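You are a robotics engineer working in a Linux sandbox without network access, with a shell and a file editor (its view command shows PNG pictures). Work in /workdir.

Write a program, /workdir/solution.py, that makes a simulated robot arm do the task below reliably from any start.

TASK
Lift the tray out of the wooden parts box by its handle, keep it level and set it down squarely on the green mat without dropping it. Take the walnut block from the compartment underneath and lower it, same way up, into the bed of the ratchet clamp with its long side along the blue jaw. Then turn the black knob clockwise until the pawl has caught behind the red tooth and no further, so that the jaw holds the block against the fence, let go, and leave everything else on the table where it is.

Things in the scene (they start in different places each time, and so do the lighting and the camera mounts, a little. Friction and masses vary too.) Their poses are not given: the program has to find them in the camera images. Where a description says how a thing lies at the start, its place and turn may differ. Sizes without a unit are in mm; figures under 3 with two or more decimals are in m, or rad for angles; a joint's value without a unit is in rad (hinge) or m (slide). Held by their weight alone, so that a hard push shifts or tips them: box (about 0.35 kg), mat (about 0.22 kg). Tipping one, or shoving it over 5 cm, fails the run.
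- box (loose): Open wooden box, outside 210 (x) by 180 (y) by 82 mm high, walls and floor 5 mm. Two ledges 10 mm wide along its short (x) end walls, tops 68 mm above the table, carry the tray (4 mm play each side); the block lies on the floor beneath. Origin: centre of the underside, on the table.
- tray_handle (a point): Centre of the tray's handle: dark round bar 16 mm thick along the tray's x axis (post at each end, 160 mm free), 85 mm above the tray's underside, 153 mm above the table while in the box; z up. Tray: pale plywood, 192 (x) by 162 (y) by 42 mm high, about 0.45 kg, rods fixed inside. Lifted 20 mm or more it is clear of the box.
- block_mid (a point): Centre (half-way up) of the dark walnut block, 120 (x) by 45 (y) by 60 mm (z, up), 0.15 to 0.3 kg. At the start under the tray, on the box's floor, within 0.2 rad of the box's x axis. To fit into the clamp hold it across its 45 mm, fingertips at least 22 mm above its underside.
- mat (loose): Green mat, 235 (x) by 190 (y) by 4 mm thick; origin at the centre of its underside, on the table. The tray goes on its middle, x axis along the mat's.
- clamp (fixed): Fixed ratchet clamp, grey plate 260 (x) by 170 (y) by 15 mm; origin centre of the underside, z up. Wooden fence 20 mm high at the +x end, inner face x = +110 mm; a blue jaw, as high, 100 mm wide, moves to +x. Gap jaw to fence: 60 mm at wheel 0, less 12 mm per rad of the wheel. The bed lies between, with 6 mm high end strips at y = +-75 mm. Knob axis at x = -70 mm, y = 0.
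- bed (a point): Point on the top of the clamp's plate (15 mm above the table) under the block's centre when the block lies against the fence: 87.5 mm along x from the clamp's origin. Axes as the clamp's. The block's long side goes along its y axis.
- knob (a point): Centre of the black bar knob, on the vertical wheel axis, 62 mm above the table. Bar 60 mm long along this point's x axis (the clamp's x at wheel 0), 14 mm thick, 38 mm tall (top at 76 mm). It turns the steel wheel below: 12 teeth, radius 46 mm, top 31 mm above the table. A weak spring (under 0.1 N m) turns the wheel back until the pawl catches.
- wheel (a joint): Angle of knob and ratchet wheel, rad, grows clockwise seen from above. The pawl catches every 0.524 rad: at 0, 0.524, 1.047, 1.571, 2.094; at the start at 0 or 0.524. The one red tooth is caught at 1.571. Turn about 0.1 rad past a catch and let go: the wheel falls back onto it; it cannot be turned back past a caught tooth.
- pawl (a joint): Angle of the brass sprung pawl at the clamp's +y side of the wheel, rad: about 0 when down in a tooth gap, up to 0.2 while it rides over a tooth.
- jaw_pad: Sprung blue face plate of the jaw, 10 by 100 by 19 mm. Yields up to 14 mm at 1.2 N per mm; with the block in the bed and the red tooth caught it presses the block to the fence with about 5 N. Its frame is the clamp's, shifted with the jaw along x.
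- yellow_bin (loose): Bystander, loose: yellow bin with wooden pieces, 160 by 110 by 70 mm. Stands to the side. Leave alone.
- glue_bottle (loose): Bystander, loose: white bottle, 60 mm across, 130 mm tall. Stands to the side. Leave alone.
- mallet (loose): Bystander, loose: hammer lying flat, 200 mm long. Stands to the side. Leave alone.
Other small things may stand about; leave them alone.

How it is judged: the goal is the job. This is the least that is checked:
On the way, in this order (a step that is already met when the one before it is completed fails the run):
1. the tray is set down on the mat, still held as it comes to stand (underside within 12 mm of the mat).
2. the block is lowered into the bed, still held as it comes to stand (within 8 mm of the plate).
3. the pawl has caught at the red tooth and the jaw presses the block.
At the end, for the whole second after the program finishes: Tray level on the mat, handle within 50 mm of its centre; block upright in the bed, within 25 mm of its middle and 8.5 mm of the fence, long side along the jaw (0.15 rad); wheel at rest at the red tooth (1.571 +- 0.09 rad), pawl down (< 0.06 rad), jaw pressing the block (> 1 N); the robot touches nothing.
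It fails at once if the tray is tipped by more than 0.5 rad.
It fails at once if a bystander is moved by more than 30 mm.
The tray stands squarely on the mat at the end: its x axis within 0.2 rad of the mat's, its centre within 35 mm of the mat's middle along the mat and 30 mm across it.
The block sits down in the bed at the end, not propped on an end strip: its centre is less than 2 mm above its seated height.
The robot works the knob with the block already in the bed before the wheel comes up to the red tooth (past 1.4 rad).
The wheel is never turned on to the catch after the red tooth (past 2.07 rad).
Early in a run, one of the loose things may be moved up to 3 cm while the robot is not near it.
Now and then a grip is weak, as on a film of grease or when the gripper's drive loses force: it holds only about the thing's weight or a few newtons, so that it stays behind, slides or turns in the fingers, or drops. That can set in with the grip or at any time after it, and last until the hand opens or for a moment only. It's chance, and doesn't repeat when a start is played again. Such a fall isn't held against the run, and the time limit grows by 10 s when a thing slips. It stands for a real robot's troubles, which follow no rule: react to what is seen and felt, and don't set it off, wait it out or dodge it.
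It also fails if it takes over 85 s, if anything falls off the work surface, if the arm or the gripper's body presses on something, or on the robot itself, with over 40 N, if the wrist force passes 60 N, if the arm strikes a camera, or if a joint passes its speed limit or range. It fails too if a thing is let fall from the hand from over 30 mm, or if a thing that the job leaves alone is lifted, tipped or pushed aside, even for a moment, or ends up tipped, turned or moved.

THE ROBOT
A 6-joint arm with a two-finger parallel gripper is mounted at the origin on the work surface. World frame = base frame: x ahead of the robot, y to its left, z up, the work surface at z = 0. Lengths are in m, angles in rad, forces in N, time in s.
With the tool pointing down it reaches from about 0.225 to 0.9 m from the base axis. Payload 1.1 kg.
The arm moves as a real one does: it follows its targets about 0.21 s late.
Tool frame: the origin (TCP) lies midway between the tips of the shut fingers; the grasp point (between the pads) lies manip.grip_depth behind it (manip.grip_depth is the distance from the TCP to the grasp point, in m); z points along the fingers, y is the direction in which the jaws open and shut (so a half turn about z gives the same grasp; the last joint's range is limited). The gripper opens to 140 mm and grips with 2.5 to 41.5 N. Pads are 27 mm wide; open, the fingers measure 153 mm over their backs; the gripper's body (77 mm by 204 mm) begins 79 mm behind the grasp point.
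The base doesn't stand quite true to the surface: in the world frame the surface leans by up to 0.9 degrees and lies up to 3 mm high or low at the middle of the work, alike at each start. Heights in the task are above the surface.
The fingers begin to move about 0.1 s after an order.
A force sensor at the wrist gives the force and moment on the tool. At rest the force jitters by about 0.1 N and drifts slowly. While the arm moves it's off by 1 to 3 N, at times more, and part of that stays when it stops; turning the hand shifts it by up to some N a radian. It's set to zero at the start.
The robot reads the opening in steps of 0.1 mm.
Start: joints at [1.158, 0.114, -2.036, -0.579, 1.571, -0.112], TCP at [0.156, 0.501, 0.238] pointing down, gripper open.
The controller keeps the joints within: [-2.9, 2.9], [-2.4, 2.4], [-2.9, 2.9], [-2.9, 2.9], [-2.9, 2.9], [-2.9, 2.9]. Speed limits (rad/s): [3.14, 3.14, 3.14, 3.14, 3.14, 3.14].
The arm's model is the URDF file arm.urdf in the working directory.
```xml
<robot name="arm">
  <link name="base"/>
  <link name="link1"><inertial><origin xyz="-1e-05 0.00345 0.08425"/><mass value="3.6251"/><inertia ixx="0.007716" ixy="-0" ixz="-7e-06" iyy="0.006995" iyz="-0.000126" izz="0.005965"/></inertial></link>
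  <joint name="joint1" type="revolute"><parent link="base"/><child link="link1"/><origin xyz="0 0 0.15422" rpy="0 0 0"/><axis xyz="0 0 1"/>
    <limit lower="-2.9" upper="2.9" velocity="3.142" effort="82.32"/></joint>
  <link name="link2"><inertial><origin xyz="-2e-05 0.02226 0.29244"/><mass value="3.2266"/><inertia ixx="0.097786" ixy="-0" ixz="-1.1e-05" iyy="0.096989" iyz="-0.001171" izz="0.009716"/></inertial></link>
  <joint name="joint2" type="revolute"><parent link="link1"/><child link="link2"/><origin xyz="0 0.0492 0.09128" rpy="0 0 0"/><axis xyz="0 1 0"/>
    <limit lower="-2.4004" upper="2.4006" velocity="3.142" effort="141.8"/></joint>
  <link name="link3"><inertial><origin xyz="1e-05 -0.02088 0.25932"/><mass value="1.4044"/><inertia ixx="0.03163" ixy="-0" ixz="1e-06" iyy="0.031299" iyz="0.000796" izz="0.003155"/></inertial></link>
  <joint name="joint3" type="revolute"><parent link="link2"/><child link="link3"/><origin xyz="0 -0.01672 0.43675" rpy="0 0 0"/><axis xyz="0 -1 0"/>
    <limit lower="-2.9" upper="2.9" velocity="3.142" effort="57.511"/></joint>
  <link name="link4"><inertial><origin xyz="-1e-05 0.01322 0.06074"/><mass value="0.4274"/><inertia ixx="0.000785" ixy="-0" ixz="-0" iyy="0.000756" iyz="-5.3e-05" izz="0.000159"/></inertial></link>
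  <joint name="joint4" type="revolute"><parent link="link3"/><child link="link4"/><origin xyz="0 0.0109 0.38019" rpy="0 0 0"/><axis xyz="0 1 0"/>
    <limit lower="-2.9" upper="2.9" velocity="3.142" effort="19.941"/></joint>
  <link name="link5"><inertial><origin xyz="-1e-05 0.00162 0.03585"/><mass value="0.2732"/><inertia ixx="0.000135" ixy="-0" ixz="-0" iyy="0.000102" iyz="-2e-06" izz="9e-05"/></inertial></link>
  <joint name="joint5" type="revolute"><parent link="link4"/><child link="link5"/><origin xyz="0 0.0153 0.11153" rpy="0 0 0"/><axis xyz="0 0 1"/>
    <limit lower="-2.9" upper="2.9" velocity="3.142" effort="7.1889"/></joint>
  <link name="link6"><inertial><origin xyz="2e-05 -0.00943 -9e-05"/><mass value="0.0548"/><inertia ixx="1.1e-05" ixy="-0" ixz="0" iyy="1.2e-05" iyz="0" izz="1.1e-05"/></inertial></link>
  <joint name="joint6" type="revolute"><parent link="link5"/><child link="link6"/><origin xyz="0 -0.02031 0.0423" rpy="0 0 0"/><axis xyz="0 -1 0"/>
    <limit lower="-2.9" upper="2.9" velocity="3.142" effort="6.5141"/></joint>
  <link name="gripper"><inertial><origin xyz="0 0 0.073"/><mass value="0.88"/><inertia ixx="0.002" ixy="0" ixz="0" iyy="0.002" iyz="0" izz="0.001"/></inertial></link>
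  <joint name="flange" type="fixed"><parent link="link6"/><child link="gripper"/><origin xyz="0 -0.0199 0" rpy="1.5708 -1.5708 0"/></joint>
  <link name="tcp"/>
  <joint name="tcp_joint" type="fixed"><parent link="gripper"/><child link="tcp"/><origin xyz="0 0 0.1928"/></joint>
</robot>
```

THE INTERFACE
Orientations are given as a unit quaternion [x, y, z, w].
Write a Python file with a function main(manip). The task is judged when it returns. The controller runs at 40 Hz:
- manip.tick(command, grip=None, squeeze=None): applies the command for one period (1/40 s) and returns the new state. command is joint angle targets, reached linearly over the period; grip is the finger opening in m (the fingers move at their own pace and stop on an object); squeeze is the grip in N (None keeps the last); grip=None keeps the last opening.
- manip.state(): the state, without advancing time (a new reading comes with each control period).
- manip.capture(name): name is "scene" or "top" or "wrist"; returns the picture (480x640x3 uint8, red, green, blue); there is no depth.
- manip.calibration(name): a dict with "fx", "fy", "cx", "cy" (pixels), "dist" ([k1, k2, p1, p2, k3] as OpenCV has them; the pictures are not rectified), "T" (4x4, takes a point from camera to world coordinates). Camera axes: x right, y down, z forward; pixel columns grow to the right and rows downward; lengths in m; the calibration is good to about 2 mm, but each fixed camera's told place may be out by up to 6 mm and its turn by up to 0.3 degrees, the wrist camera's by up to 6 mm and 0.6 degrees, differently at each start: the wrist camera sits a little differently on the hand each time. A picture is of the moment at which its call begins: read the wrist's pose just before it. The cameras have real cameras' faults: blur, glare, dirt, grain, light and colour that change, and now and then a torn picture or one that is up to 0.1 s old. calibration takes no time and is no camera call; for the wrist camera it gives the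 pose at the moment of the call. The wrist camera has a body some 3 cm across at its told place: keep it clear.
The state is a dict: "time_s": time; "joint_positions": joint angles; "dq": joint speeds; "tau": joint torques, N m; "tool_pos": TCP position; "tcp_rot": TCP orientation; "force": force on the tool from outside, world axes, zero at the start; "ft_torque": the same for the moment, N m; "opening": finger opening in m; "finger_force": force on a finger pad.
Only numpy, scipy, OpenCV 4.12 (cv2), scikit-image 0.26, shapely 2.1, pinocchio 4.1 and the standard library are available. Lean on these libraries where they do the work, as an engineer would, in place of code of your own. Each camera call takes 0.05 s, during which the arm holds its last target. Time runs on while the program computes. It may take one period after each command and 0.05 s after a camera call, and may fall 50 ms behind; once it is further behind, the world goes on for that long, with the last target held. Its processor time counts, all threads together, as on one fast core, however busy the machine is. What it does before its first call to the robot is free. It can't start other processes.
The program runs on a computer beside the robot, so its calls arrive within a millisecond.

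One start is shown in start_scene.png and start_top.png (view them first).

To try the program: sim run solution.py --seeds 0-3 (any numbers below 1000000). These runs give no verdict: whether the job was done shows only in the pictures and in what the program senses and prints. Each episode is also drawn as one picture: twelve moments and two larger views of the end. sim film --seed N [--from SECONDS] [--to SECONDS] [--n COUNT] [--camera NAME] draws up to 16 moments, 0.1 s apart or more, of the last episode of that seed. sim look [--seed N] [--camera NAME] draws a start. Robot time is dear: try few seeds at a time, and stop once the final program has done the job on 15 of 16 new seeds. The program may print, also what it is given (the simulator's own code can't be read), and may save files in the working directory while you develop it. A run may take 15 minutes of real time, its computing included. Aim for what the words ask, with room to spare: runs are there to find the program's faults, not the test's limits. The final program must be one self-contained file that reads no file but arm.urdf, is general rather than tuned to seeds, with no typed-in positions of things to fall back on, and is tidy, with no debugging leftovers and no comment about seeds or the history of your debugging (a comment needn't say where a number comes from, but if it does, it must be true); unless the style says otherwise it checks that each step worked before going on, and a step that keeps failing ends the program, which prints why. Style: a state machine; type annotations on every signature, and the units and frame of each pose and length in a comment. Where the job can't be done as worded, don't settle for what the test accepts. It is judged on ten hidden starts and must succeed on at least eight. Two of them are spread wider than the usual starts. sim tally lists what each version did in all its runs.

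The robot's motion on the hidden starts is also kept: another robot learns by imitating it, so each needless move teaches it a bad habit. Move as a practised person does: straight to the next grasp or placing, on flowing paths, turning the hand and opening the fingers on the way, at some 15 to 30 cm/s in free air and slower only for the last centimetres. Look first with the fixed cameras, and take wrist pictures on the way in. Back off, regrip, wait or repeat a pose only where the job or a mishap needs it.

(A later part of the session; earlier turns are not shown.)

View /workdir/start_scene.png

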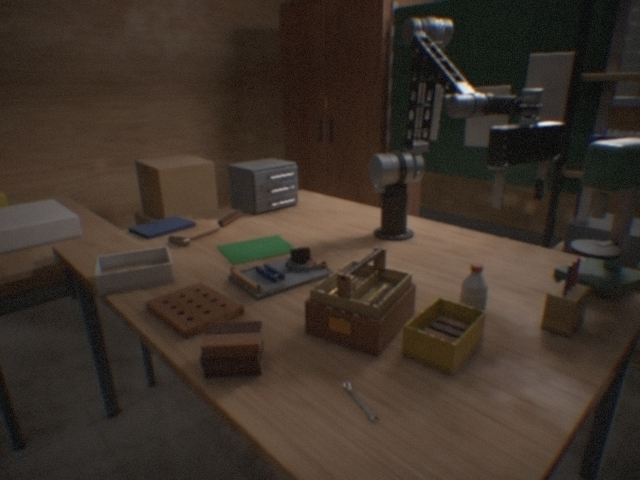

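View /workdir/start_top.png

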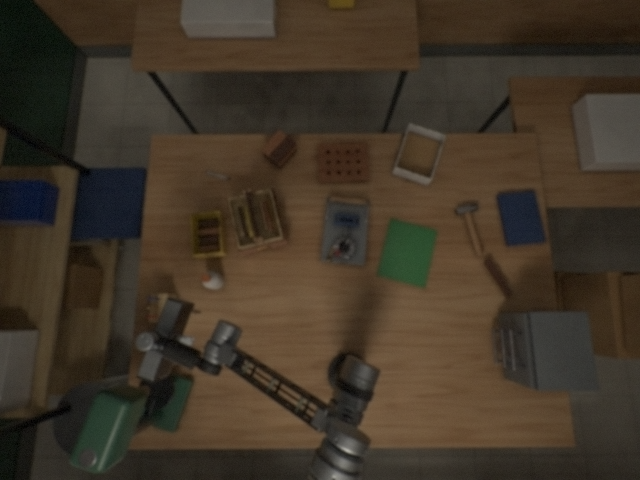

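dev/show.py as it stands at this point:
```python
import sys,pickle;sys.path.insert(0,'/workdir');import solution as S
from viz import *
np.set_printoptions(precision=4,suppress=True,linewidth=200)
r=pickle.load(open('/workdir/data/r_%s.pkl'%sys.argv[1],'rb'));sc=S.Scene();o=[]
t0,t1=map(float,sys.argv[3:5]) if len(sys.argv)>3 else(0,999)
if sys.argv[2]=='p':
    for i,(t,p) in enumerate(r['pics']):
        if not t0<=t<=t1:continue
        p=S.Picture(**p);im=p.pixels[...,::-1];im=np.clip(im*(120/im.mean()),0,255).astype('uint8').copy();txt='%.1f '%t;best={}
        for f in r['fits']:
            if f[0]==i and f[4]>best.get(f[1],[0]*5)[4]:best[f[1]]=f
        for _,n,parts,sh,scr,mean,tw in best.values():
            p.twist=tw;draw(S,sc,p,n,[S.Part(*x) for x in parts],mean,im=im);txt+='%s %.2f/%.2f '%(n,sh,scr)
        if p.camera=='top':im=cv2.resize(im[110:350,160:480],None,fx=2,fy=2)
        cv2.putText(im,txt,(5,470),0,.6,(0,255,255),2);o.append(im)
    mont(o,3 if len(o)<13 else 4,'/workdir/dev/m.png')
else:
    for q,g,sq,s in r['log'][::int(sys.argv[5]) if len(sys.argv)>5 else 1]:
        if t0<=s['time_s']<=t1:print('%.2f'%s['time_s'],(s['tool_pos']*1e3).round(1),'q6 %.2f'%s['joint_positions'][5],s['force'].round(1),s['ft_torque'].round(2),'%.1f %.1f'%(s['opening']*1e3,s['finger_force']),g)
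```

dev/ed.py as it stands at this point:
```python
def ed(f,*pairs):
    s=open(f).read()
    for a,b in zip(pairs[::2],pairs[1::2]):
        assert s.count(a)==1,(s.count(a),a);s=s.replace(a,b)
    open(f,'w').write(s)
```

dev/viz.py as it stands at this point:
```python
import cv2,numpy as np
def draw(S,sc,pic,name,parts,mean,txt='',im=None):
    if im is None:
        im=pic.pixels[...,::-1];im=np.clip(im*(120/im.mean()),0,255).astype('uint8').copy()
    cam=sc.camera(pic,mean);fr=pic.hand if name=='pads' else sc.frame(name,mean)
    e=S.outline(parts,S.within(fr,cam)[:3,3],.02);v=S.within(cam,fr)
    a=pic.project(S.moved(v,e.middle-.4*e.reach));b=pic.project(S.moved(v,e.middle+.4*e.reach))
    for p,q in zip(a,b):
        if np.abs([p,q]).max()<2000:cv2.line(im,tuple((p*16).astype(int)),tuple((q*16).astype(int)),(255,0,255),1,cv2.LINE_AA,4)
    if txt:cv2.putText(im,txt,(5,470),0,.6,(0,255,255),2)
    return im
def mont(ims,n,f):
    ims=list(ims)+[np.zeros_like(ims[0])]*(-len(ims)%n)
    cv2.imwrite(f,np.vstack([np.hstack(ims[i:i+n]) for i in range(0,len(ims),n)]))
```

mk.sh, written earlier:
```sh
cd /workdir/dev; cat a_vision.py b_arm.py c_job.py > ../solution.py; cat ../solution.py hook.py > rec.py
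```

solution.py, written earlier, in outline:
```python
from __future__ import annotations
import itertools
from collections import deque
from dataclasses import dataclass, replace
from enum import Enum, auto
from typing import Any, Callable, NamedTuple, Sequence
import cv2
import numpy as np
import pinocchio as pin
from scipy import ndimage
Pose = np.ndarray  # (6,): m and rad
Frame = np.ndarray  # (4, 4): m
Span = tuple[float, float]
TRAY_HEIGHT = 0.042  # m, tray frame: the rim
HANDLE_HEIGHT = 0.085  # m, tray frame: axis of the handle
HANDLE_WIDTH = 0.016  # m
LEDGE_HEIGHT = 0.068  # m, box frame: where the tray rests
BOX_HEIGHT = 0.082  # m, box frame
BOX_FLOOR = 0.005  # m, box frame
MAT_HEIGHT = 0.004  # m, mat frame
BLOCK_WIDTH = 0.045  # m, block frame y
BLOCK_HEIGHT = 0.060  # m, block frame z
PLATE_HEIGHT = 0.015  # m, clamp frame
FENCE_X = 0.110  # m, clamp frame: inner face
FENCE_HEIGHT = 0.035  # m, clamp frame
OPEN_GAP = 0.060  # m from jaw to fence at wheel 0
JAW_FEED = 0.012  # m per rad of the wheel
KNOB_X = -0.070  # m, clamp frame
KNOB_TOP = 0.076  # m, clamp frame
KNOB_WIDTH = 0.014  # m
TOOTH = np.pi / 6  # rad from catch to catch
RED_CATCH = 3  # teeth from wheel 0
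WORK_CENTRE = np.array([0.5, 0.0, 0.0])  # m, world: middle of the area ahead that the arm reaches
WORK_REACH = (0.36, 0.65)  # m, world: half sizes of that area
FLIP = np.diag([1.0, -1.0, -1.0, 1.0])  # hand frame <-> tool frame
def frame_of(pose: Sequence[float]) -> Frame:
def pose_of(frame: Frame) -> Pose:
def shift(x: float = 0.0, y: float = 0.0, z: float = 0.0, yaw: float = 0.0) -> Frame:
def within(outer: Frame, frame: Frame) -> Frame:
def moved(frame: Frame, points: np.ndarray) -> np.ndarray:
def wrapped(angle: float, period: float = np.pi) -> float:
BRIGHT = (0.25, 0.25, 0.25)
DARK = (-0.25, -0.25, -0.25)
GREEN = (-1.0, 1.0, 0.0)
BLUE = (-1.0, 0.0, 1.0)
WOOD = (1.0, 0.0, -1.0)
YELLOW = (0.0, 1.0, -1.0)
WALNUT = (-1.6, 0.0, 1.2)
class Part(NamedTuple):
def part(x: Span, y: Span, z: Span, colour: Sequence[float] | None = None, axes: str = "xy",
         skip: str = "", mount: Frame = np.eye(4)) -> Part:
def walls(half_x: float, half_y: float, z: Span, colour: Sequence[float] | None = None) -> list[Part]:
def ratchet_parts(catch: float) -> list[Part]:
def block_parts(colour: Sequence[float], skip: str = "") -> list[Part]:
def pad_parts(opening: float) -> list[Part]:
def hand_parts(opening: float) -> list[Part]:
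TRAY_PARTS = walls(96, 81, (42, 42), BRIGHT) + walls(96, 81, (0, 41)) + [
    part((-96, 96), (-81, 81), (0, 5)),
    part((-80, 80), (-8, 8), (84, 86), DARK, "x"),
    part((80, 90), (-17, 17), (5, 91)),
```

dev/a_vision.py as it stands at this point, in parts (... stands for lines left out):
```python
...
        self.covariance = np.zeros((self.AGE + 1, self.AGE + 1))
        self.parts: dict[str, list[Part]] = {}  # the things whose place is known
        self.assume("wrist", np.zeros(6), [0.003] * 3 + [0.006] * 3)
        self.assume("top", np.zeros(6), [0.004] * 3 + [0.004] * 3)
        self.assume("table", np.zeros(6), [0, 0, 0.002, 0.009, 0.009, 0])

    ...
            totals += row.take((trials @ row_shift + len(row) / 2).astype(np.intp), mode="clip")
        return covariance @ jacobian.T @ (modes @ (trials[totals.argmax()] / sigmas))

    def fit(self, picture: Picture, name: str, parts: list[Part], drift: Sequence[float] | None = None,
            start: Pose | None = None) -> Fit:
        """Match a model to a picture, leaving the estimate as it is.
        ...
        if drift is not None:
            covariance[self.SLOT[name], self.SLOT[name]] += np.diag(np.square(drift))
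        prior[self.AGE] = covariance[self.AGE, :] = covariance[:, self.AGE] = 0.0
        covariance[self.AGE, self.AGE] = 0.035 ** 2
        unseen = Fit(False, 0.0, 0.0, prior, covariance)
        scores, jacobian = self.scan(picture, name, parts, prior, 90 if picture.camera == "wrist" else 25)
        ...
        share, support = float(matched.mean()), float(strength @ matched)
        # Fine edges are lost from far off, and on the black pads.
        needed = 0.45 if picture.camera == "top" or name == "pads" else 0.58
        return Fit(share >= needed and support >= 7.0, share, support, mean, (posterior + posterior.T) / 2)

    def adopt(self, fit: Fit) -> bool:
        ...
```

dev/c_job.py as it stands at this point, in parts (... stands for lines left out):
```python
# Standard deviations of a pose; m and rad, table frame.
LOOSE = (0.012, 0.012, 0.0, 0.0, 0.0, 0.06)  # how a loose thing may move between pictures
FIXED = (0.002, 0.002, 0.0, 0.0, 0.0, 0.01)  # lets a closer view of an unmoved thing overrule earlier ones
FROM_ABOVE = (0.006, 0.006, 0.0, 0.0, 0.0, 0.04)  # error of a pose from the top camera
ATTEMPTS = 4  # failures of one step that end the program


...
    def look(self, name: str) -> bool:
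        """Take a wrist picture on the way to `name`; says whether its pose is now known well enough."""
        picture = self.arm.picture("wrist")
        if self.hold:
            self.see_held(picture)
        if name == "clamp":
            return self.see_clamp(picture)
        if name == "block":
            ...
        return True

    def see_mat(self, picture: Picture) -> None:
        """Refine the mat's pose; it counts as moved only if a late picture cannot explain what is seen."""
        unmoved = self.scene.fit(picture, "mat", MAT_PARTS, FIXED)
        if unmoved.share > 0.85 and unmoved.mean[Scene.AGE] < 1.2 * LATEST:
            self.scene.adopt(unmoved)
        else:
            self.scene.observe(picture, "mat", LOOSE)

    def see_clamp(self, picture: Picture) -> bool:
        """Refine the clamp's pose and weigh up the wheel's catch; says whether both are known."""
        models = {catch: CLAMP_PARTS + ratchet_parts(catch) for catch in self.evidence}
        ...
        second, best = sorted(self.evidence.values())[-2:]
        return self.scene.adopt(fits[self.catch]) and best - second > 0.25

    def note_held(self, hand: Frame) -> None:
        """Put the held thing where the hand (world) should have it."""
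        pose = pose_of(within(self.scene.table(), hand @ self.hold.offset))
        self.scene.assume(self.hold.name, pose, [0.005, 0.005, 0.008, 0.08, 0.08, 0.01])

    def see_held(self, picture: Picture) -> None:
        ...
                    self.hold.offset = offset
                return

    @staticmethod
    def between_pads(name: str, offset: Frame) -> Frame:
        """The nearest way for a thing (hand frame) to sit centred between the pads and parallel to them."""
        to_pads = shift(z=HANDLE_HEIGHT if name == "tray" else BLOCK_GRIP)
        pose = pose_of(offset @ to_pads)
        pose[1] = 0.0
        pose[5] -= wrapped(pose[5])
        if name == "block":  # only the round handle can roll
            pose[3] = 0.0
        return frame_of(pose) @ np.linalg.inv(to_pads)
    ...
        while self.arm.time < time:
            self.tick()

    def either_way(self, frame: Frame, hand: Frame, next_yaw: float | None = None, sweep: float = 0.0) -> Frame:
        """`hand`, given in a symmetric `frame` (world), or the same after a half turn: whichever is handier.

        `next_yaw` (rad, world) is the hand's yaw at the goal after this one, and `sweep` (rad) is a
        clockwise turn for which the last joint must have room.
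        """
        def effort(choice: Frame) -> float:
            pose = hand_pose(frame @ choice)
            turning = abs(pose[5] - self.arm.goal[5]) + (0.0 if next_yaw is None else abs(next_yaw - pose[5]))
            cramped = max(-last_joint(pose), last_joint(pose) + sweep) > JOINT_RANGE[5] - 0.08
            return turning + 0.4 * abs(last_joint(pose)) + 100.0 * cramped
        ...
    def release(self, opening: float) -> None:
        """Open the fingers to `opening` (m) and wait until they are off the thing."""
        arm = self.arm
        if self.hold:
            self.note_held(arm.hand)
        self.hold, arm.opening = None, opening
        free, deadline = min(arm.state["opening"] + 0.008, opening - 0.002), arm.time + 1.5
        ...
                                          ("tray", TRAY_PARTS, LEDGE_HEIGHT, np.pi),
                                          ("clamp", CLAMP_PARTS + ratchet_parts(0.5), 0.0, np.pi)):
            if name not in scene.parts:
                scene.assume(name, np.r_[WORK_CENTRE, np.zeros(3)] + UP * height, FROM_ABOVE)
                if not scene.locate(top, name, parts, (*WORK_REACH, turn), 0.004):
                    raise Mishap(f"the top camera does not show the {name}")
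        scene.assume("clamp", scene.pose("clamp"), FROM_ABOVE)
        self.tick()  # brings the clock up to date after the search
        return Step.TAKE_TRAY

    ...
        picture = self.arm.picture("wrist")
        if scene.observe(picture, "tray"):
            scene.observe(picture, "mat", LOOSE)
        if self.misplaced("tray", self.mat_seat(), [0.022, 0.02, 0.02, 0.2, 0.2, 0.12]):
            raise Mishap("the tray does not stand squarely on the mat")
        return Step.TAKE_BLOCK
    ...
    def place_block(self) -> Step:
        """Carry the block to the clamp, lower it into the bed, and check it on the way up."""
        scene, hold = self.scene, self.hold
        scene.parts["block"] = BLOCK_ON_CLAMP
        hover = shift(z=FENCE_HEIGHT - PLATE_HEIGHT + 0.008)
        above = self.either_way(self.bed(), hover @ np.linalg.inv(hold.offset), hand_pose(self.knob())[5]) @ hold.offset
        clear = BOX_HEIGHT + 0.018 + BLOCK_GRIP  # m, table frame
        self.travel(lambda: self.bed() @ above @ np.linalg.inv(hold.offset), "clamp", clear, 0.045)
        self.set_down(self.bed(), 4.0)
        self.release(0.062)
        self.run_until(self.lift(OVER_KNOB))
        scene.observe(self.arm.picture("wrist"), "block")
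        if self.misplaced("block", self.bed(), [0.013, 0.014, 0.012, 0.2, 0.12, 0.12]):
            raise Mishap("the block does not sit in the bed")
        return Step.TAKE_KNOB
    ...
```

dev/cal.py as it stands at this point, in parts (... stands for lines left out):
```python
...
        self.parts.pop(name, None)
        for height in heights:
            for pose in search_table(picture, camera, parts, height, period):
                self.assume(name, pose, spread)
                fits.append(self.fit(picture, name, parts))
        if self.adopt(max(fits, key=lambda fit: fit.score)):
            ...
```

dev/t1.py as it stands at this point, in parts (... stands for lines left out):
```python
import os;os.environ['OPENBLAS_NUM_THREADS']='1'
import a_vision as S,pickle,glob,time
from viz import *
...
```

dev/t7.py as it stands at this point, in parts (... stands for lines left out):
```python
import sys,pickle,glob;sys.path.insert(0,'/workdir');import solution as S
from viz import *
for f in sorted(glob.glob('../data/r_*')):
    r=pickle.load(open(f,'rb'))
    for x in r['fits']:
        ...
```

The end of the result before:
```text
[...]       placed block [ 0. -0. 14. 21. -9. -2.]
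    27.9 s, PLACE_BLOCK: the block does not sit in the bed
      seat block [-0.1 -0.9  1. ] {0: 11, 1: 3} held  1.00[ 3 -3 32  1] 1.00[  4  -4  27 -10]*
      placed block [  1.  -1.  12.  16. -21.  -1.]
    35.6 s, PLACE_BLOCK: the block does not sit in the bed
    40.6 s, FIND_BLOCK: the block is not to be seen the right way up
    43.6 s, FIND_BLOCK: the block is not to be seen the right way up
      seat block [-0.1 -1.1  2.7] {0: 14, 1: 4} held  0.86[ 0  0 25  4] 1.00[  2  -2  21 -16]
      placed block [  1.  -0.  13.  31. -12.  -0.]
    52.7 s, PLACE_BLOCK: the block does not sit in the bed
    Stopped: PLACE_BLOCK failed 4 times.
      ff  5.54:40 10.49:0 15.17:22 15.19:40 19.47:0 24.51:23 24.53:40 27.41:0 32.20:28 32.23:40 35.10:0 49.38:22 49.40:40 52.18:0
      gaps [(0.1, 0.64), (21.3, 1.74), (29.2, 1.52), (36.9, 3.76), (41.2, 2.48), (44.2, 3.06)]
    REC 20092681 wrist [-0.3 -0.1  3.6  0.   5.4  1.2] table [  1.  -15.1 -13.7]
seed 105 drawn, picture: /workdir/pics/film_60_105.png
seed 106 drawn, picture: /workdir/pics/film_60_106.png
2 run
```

```bash
cd /workdir/dev; python show.py 20053749 p 16.5 24.5; python show.py 20053749 l 18.8 23 6; python - <<E
import pickle,numpy as np
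np.set_printoptions(precision=0,suppress=True,linewidth=200)
r=pickle.load(open('/workdir/data/r_20053749.pkl','rb'));b={}
for f in r['fits']:
    if f[1]=='mat':print(f[0],round(f[3],2),round(f[4]),f[5][30:36]*1e3,round(f[5][-1],3))
    elif f[4]>b.get(f[:2],[0]*5)[4]:b[f[:2]]=f
for k,f in b.items():
    if k[1] in('block','clamp'):print(k,round(f[3],2),f[5][{'clamp':slice(36,42),'block':slice(42,48)}[k[1]]]*1e3,round(f[5][-1],3))
E
```

View /workdir/dev/m.png

```text
18.87 [462.5  74.4  35.6] q6 -0.45 [ 1.9 -0.9  0. ] [ 0.02  0.04 -0.05] 95.0 0.0 0.0
19.02 [463.1  74.7  35.4] q6 -0.45 [ 1.7 -1.2 -0.2] [ 0.02  0.04 -0.05] 71.4 0.0 0.0
19.17 [463.   75.   35.1] q6 -0.45 [ 1.4 -2.3  1.2] [-0.15  0.07 -0.08] 44.8 39.9 0.0
19.32 [463.1  75.   35.1] q6 -0.45 [ 0.4 -1.4  4.3] [-0.02  0.36 -0.06] 44.8 39.9 0.0
19.47 [462.3  75.   35.2] q6 -0.45 [ 2.  -1.6 -2.9] [ 0.03 -0.03 -0.06] 44.8 39.9 0.0
19.62 [459.9  74.9  44.9] q6 -0.45 [ 1.7 -1.5 -3.6] [ 0.02  0.05 -0.06] 44.8 39.9 0.0
19.77 [460.7  74.9  69. ] q6 -0.45 [ 0.2 -0.  -3. ] [ 0.02  0.02 -0.06] 44.8 39.9 0.0
19.92 [461.4  74.9  98. ] q6 -0.45 [ 1.7 -0.6 -3.3] [ 0.01  0.05 -0.05] 44.8 39.9 0.0
20.07 [461.9  75.  126.5] q6 -0.46 [ 2.2 -1.5 -2. ] [ 0.03  0.04 -0.06] 44.8 39.9 0.0
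20.22 [464.8  69.1 145.8] q6 -0.49 [ 1.1 -1.  -0.8] [ 0.12  0.09 -0.06] 44.8 39.9 0.0
20.37 [474.1  46.  152.2] q6 -0.61 [ 1.3 -0.6 -1.3] [ 0.07  0.07 -0.04] 44.8 39.9 0.0
20.52 [488.5  11.5 153.7] q6 -0.77 [ 1.4  1.3 -0.6] [ 0.01  0.04 -0.04] 44.8 39.9 0.0
20.67 [504.1 -26.3 153.9] q6 -0.95 [ 1.1 -1.6 -3. ] [ 0.01  0.02 -0.04] 44.8 39.9 0.0
20.82 [520.1 -64.9 153.9] q6 -1.13 [ 2.4  0.1 -3.7] [ 0.01  0.02 -0.04] 44.9 17.1 0.0
20.97 [ 536.  -103.6  153.9] q6 -1.30 [ 1.3  0.2 -2. ] [ 0.    0.01 -0.03] 44.8 40.0 0.0
21.12 [ 552.  -142.4  153.9] q6 -1.46 [ 1.1  0.3 -1.5] [ 0.01 -0.   -0.01] 44.8 40.0 0.0
21.27 [ 568.  -181.2  153.8] q6 -1.62 [ 0.4 -0.2 -2.2] [-0.01  0.01 -0.01] 44.8 40.0 0.0
21.42 [ 584.  -220.   153.8] q6 -1.78 [ 0.5  2.1 -0.1] [-0.01 -0.02  0.01] 44.8 40.0 0.0
21.62 [ 604.2 -269.5  153.5] q6 -1.97 [ 0.6  0.8 -2.8] [0.04 0.01 0.03] 44.8 40.0 0.0
21.77 [ 618.1 -303.6  153.5] q6 -2.10 [-0.7 -1.4 -2.8] [-0.12 -0.07  0.05] 44.8 40.0 0.0
21.97 [ 625.6 -323.7  151.5] q6 -2.17 [-0.1 -1.1 -2.3] [-0.03 -0.03  0.02] 44.8 40.0 0.0
22.12 [ 627.2 -326.9  145.8] q6 -2.18 [-1.   0.2 -1.2] [0.01 0.   0.05] 44.8 40.0 0.0
22.32 [ 634.1 -331.6  129. ] q6 -2.21 [-1.6 -0.2 -0.5] [-0.02 -0.04  0.04] 44.8 40.0 0.0
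22.47 [ 637.1 -333.4  106.3] q6 -2.22 [-1.7  0.4 -2.4] [-0.03 -0.04  0.05] 44.8 40.0 0.0
22.62 [ 636.5 -333.    84.9] q6 -2.22 [-1.  -0.5 -3. ] [-0.01 -0.    0.05] 44.8 40.0 0.0
22.77 [ 637.2 -332.7   77.1] q6 -2.22 [-0.7  0.4 -2.2] [-0.01 -0.02  0.05] 44.8 40.0 0.0
22.97 [ 640.2 -333.8   74.7] q6 -2.22 [-4.5  1.9 12.7] [0.15 0.57 0.04] 44.8 40.0 0.0
1 1.0 37 [ 533.  429.    0.    0.    0. -173.] 0.0
1 1.0 37 [ 521.  429.    0.    0.    0. -184.] 0.0
1 1.0 37 [ 545.  427.    0.    0.    0. -183.] 0.0
5 1.0 37 [ 555.  449.    0.    0.    0. -175.] 0.0
6 1.0 12 [ 541.  456.    0.    0.    0. -172.] 0.052
7 0.0 0 [ 541.  456.    0.    0.    0. -172.] 0.0
7 0.0 0 [ 541.  456.    0.    0.    0. -172.] 0.0
8 0.73 3 [ 539.  456.    0.    0.    0. -170.] 0.015
8 0.0 0 [ 541.  456.    0.    0.    0. -172.] 0.0
9 0.95 15 [ 539.  434.    0.    0.    0. -169.] 0.01
13 0.81 19 [ 544.  450.    0.    0.    0. -165.] 0.0
14 0.0 0 [ 544.  450.    0.    0.    0. -165.] 0.0
14 0.0 0 [ 544.  450.    0.    0.    0. -165.] 0.0
15 0.0 0 [ 544.  450.    0.    0.    0. -165.] 0.0
15 0.0 0 [ 544.  450.    0.    0.    0. -165.] 0.0
16 0.85 12 [ 539.  435.    0.    0.    0. -165.] 0.006
(1, 'clamp') 0.69 [ 549. -334.    0.    0.    0.   50.] 0.0
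(18, 'block') 0.83 [462.  70.   5.   0.   0. 496.] 0.006
(19, 'block') 0.83 [462.  76.   5.   0.   0. 492.] 0.062
(20, 'block') 1.0 [ 602. -261.  119.  -15.   -9. 1431.] 0.0
(21, 'block') 1.0 [ 628. -326.  116.   -9.  -16. 1610.] 0.0
(21, 'clamp') 0.59 [ 555. -342.    0.    0.    0.   88.] 0.029
(22, 'block') 1.0 [ 633. -332.  100.  -14.  -12. 1638.] 0.0
(22, 'clamp') 0.63 [ 555. -340.    0.    0.    0.   88.] 0.015
(23, 'block') 0.95 [ 643. -336.   39.  -25.  -31. 1658.] 0.0
(24, 'block') 1.0 [ 640. -334.  115.  -14.  -25. 1658.] 0.0
(24, 'clamp') 0.51 [ 562. -335.    0.    0.    0.   74.] 0.0
(25, 'block') 1.0 [ 640. -334.  112.  -10.  -18. 1658.] 0.0
(25, 'clamp') 0.66 [ 559. -337.   -0.    0.    0.   79.] 0.008
(26, 'block') 1.0 [ 647. -334.   39.  -24.  -24. 1650.] 0.0
(27, 'block') 0.91 [ 641. -328.  118.   32.   38. 1653.] 0.0
(27, 'clamp') 0.67 [ 564. -336.   -0.    0.    0.   77.] 0.064
(28, 'block') 1.0 [ 644. -332.  109.  -17.  -23. 1647.] 0.0
(28, 'clamp') 0.67 [ 565. -336.   -0.    0.    0.   73.] 0.063
(29, 'block') 1.0 [ 648. -334.   39.  -27.  -24. 1645.] 0.0
(30, 'block') 1.0 [ 643. -329.  117.   20.   28. 1648.] 0.0
(30, 'clamp') 0.6 [ 560. -336.   -0.    0.    0.   74.] 0.03
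(31, 'block') 1.0 [ 643. -329.  114.   13.   23. 1648.] 0.0
(31, 'clamp') 0.69 [ 567. -336.   -0.    0.    0.   74.] 0.028
(32, 'block') 1.0 [ 648. -334.   39.  -27.  -25. 1647.] 0.0
```

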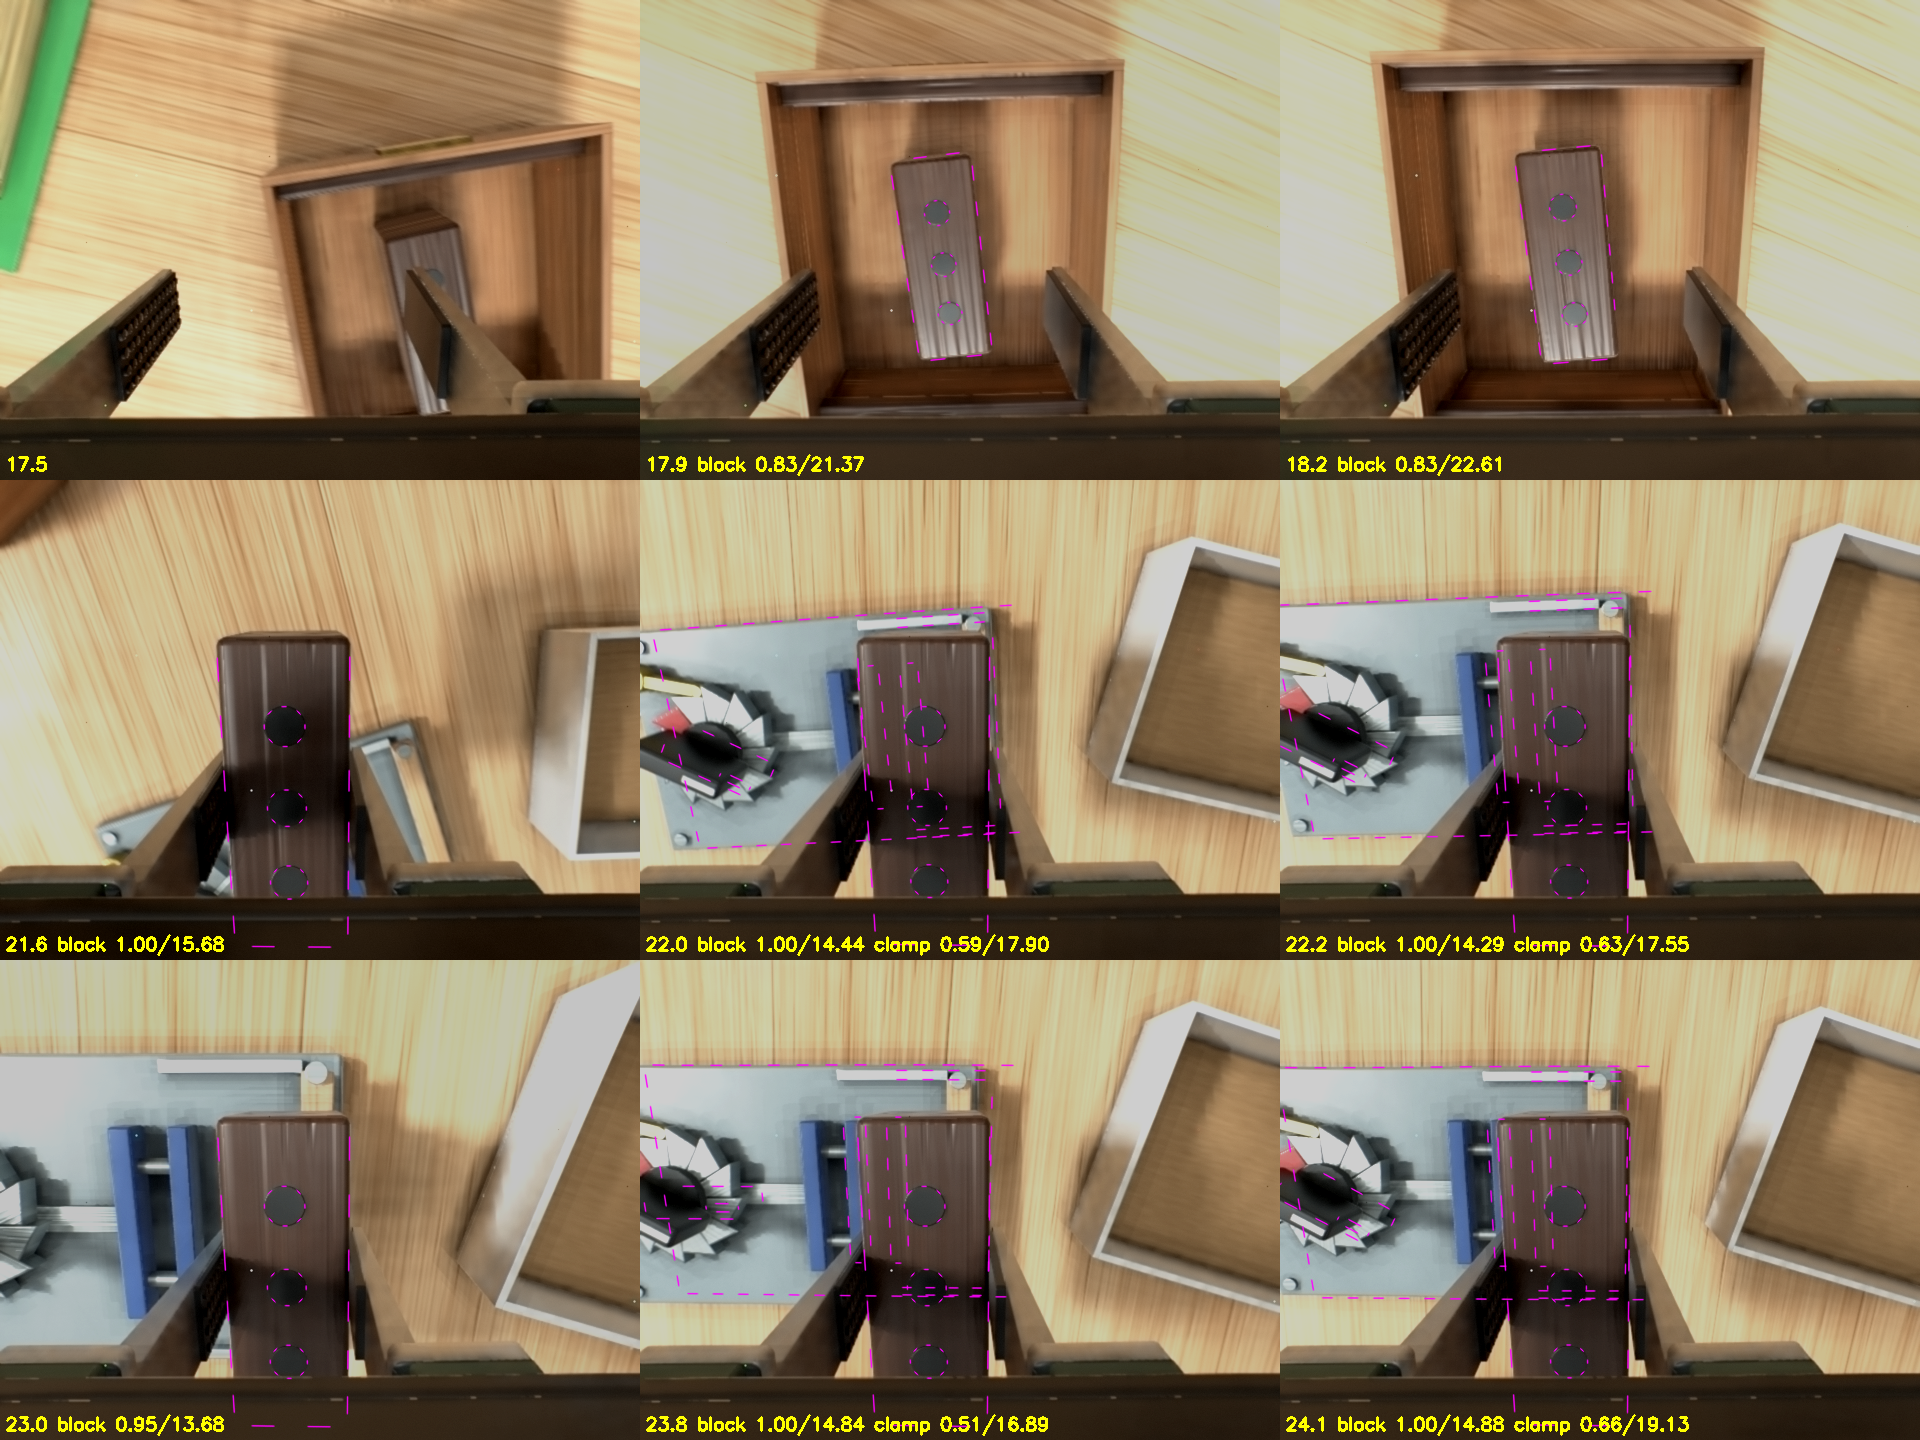

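```bash
cd /workdir/dev; python - <<'E'
from ed import ed
ed('a_vision.py','''        return Fit(share >= needed and support >= 7.0, share''','''        good = share >= needed and support >= 7.0
        if good and name != "pads":
            good = self.pinned(jacobian[:, self.SLOT[name]][:, :2], matched)
        return Fit(good, share''','''    def fit(self''','''    @staticmethod
    def pinned(normals: np.ndarray, matched: np.ndarray) -> bool:
        """Whether the matched pieces, given their normals in plan, fix a thing in every direction."""
        angles = np.linspace(0.0, np.pi, 24, endpoint=False)
        grips = np.cos(np.arctan2(normals[:, 1:], normals[:, :1]) - angles) ** 2
        return bool(np.all(matched @ grips >= np.maximum(3.0, 0.4 * grips.sum(axis=0))))

    def fit(self''','[0.004] * 3 + [0.004] * 3','[0.005] * 3 + [0.005] * 3','0.035 ** 2','(0.4 * LATEST) ** 2')
ed('c_job.py','''        scene.assume("clamp", scene.pose("clamp"), FROM_ABOVE)
''','','''        scene.parts["block"] = BLOCK_ON_CLAMP
''','''        scene.parts["block"] = BLOCK_ON_CLAMP
        scene.assume("clamp", scene.pose("clamp"), FROM_ABOVE)  # every attempt measures it afresh
''','FROM_ABOVE = (0.006, 0.006, 0.0, 0.0, 0.0, 0.04)','FROM_ABOVE = (0.009, 0.009, 0.0, 0.0, 0.0, 0.03)',
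'height, FROM_ABOVE)','height, FIXED)',
'''        above = self.either_way(self.bed(), hover @ np.linalg.inv(hold.offset), hand_pose(self.knob())[5]) @ hold.offset
''','''        clear_view = scene.pose("clamp")[5] - np.pi / 2  # rad: turned so, the camera sees the jaw past the block
        above = self.either_way(self.bed(), hover @ np.linalg.inv(hold.offset), clear_view) @ hold.offset
''','next_yaw: float | None = None','wanted: float | None = None',
'''`next_yaw` (rad, world) is the hand's yaw at the goal after this one, and `sweep` (rad) is a
        clockwise turn for which the last joint must have room.''','''`wanted` (rad, world) is the yaw to be nearest to, by default the present one, and `sweep`
        (rad) is a clockwise turn for which the last joint must have room.''',
'abs(pose[5] - self.arm.goal[5]) + (0.0 if next_yaw is None else abs(next_yaw - pose[5]))','abs(pose[5] - (self.arm.goal[5] if wanted is None else wanted))',
'''        else:
            self.scene.observe(picture, "mat", LOOSE)
''','''        elif unmoved.support > 4.0:
            self.scene.observe(self.arm.picture("top"), "mat", LOOSE)
''',"it counts as moved only if a late picture cannot explain what is seen.","if it shows, but not where it should be, ask the top camera where it has gone.",
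'''        if self.hold:
            self.note_held(arm.hand)
        self.hold, arm.opening''','''        if self.hold:
            self.note_held(arm.hand, SET_DOWN)
        self.hold, arm.opening''','def note_held(self, hand: Frame)','def note_held(self, hand: Frame, spread: Sequence[float] = IN_HAND)',
'should have it."""','should have it, give or take `spread` (m, rad)."""',
'pose, [0.005, 0.005, 0.008, 0.08, 0.08, 0.01])','pose, spread)',
'ATTEMPTS = 4','''IN_HAND = (0.005, 0.005, 0.008, 0.08, 0.08, 0.01)  # how a held thing may shift in the fingers
SET_DOWN = (0.005, 0.005, 0.002, 0.04, 0.04, 0.02)  # how a thing may settle when it is let go
ATTEMPTS = 4''',
'[0.022, 0.02, 0.02, 0.2, 0.2, 0.12]','[0.024, 0.02, 0.03, 0.2, 0.2, 0.12]','[0.013, 0.014, 0.012, 0.2, 0.12, 0.12]','[0.013, 0.014, 0.018, 0.2, 0.12, 0.12]')
E
sh mk.sh; cat > t9.py <<'E'
import os;os.environ['OPENBLAS_NUM_THREADS']='1'
import sys,pickle,glob;sys.path.insert(0,'/workdir');import solution as S
from viz import *
rng=np.random.default_rng(0);rej={}
for f in sorted(glob.glob('../data/r_*')):
    r=pickle.load(open(f,'rb'));cf=[x for x in r['fits'] if x[1]=='clamp']
    if not cf or cf[-1][0]==1:continue
    truth=max([x for x in cf if x[0]==cf[-1][0]],key=lambda x:x[4])[5][36:42].copy()
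    if '20053749' in f:truth[[0,1,5]]=.537,-.338,.08
    out=''
    for x in [x for x in r['fits'] if x[1]=='block' and r['pics'][x[0]][1]['opening']<.05 and x[3]>.7][:3]:
        p=S.Picture(**r['pics'][x[0]][1]);out+=' |'
        for k in range(6):
            j=S.Job.__new__(S.Job);j.evidence={0:0.,1:0.};sc=j.scene=S.Scene();sc.mean=x[5].copy();sc.covariance*=.08;sc.parts={'box':S.BOX_PARTS,'block':S.BLOCK_ON_CLAMP,'tray':S.TRAY_PARTS}
            sc.assume('clamp',truth+rng.uniform(-1,1,6)*[.02,.02,0,0,0,.04],S.FROM_ABOVE);m=sc.mean;ok=j.see_clamp(p)
            out+='   -' if m is sc.mean else '%3.0f%s'%(1e3*S.within(S.frame_of(truth),S.frame_of(sc.pose('clamp')))[0,3],' ' if ok else '?')
    print(f[-12:-4],'%4.1f'%S.pose_of(p.hand)[5],out)
    # survey and acceptance of the other things
    sc=S.Scene();top=S.Picture(**r['pics'][1][1])
    for n,pa,h,t in(("mat",S.MAT_PARTS,0,np.pi/2),("tray",S.TRAY_PARTS,.068,np.pi),("clamp",S.CLAMP_PARTS+S.ratchet_parts(.5),0,np.pi)):
        sc.assume(n,np.r_[S.WORK_CENTRE,0,0,0]+S.UP*h,S.FIXED);rej.setdefault('top '+n,[]).append(sc.locate(top,n,pa,(*S.WORK_REACH,t),.004))
    b={}
    for x in r['fits']:
        if x[0]>1 and x[3]>.58 and x[4]>max(7,b.get(x[:2],[0]*5)[4]):b[x[:2]]=x
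    for (i,n),x in b.items():
        p=S.Picture(**r['pics'][i][1]);p.twist=x[6];sc=S.Scene();sc.mean=x[5].copy();sc.covariance*=.08;sc.parts={'box':S.BOX_PARTS,'block':S.BLOCK_ON_CLAMP,'tray':S.TRAY_PARTS}
        rej.setdefault(n+' held'*int(p.opening<.05),[]).append(sc.fit(p,n,[S.Part(*y) for y in x[2]],S.FIXED).good)
print({k:(sum(v),len(v)) for k,v in rej.items()})
E
python t9.py
```

```text
17732983 -1.5  |   -   -   -   -   -   - |   -   - -1    -   -   - | -1  -1  -1  -1  -1  -1 
18709082 -1.6  |   -   -   -   -   -   - | -0  -2  -1   0  -1  -0  | -1  -2  -1  -1  -1  -2 
18710128  1.5  |   -   -   -   -   -   - | -1  -1  -3  -0  -1  -1  | -1  -1  -1  -1  -1  -1 
18710744 -1.5  |   -   -   -   -   -   - |   -   -   -   -   -   - | -1  -1  -1  -0  -1  -0 
18713857 -1.7  |   - -0  -0    -   -   - | -1  -1  -1  -1  -1  -1  | -0   0  -0   1   1   0 
18867319  1.6  |  9? -3?  0?  4? -5? -0? |   -   -   -   -   -   - | -1  -1   1  -1  -0   0 
18870425  1.5  | -3   4  11   2  10   0  |   -   -   -   -   -   - | -1  -0  -1  -3    - -1 
18871788 -1.4  |   -   -   -   -   -   - |   -   -   -   -   -   - |  0  -0  -0   0  -0  -0 
18872293 -1.6  |   -   -   -   -   -   - |   -   -   -   -   -   - | -2  -2  -1  -2  -1  -2 
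19098236 -1.5  |  4   1   2   2   1   1  | -3  -1  -1  -3  -1  -2  | -0  -0  -1  -0  -0  -0 
19152028 -1.6  | -5  -0  -0  -4  -4  -3  | -1  -1  -1  -1  -1  -1  | -1  -1  -1  -1  -1  -1 
19223974 -1.7  | -0  -4  -3  -1  -3  -3  | -2  -2  -2  -2  -2  -2  | -2  -2  -2  -2  -2  -2 
19271744 -1.6  |   -   -   -   -   -   - | -1  -1  -2  -2  -1  -2  | -1  -0  -1  -0  -0  -0 
19367083 -1.5  |   -   -   -   -   -   - | -1  -0  -2  -1   1   1  | -0  -1  -1  -1  -1  -0 
19370364  1.5  |   -   -   -   -   -   - | -1    -  0  -1  -0    - | -1  -1  -1  -1  -1  -1 
19428226 -1.6  | -2  -2  -1  -2  -2  -1  | -1  -1   0  -1  -1  -1  | -1  -1  -1  -1  -1  -1 
19429437 -1.4  |   -   -   -   -   -   - |   - -0    - -1    - -1  | -1  -1  -1  -1  -1  -1 
19432328 -1.5  | -1  -1  -1  -1  -1  -1  | -0  -1  -1  -1  -1  -1  | -1  -1  -1  -1  -1  -1 
19534209 -1.6  |   -   -   -   -   -   - |  5   5   4   3   5   1  |  4   3   3   4   3   3 
19689608  1.5  | -1? -1? -6? -1? -5?-12? | -0  -3  -3  -1  -0  -1  | -2  -2  -0  -1  -0  -0 
19975728  1.4  |  2   1   1   1   0   1  |  0   1   0   1   1   0  |  1   1   1    -  1   1 
20053749  1.6  |   -   -   -   -   -   - | -4  -5  -4  -4  -3  -5  | -3    - -4  -3  -3  -3 
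20092681 -1.7  |   -   -   -   -   -   - |  2   2   3   3   3   3  |  0  -0   0   0   0  -0 
{'top mat': (23, 23), 'top tray': (23, 23), 'top clamp': (23, 23), 'tray': (102, 103), 'mat held': (42, 51), 'tray held': (73, 73), 'block': (93, 98), 'block held': (89, 89), 'clamp held': (61, 68), 'clamp': (82, 82), 'mat': (10, 18)}
```

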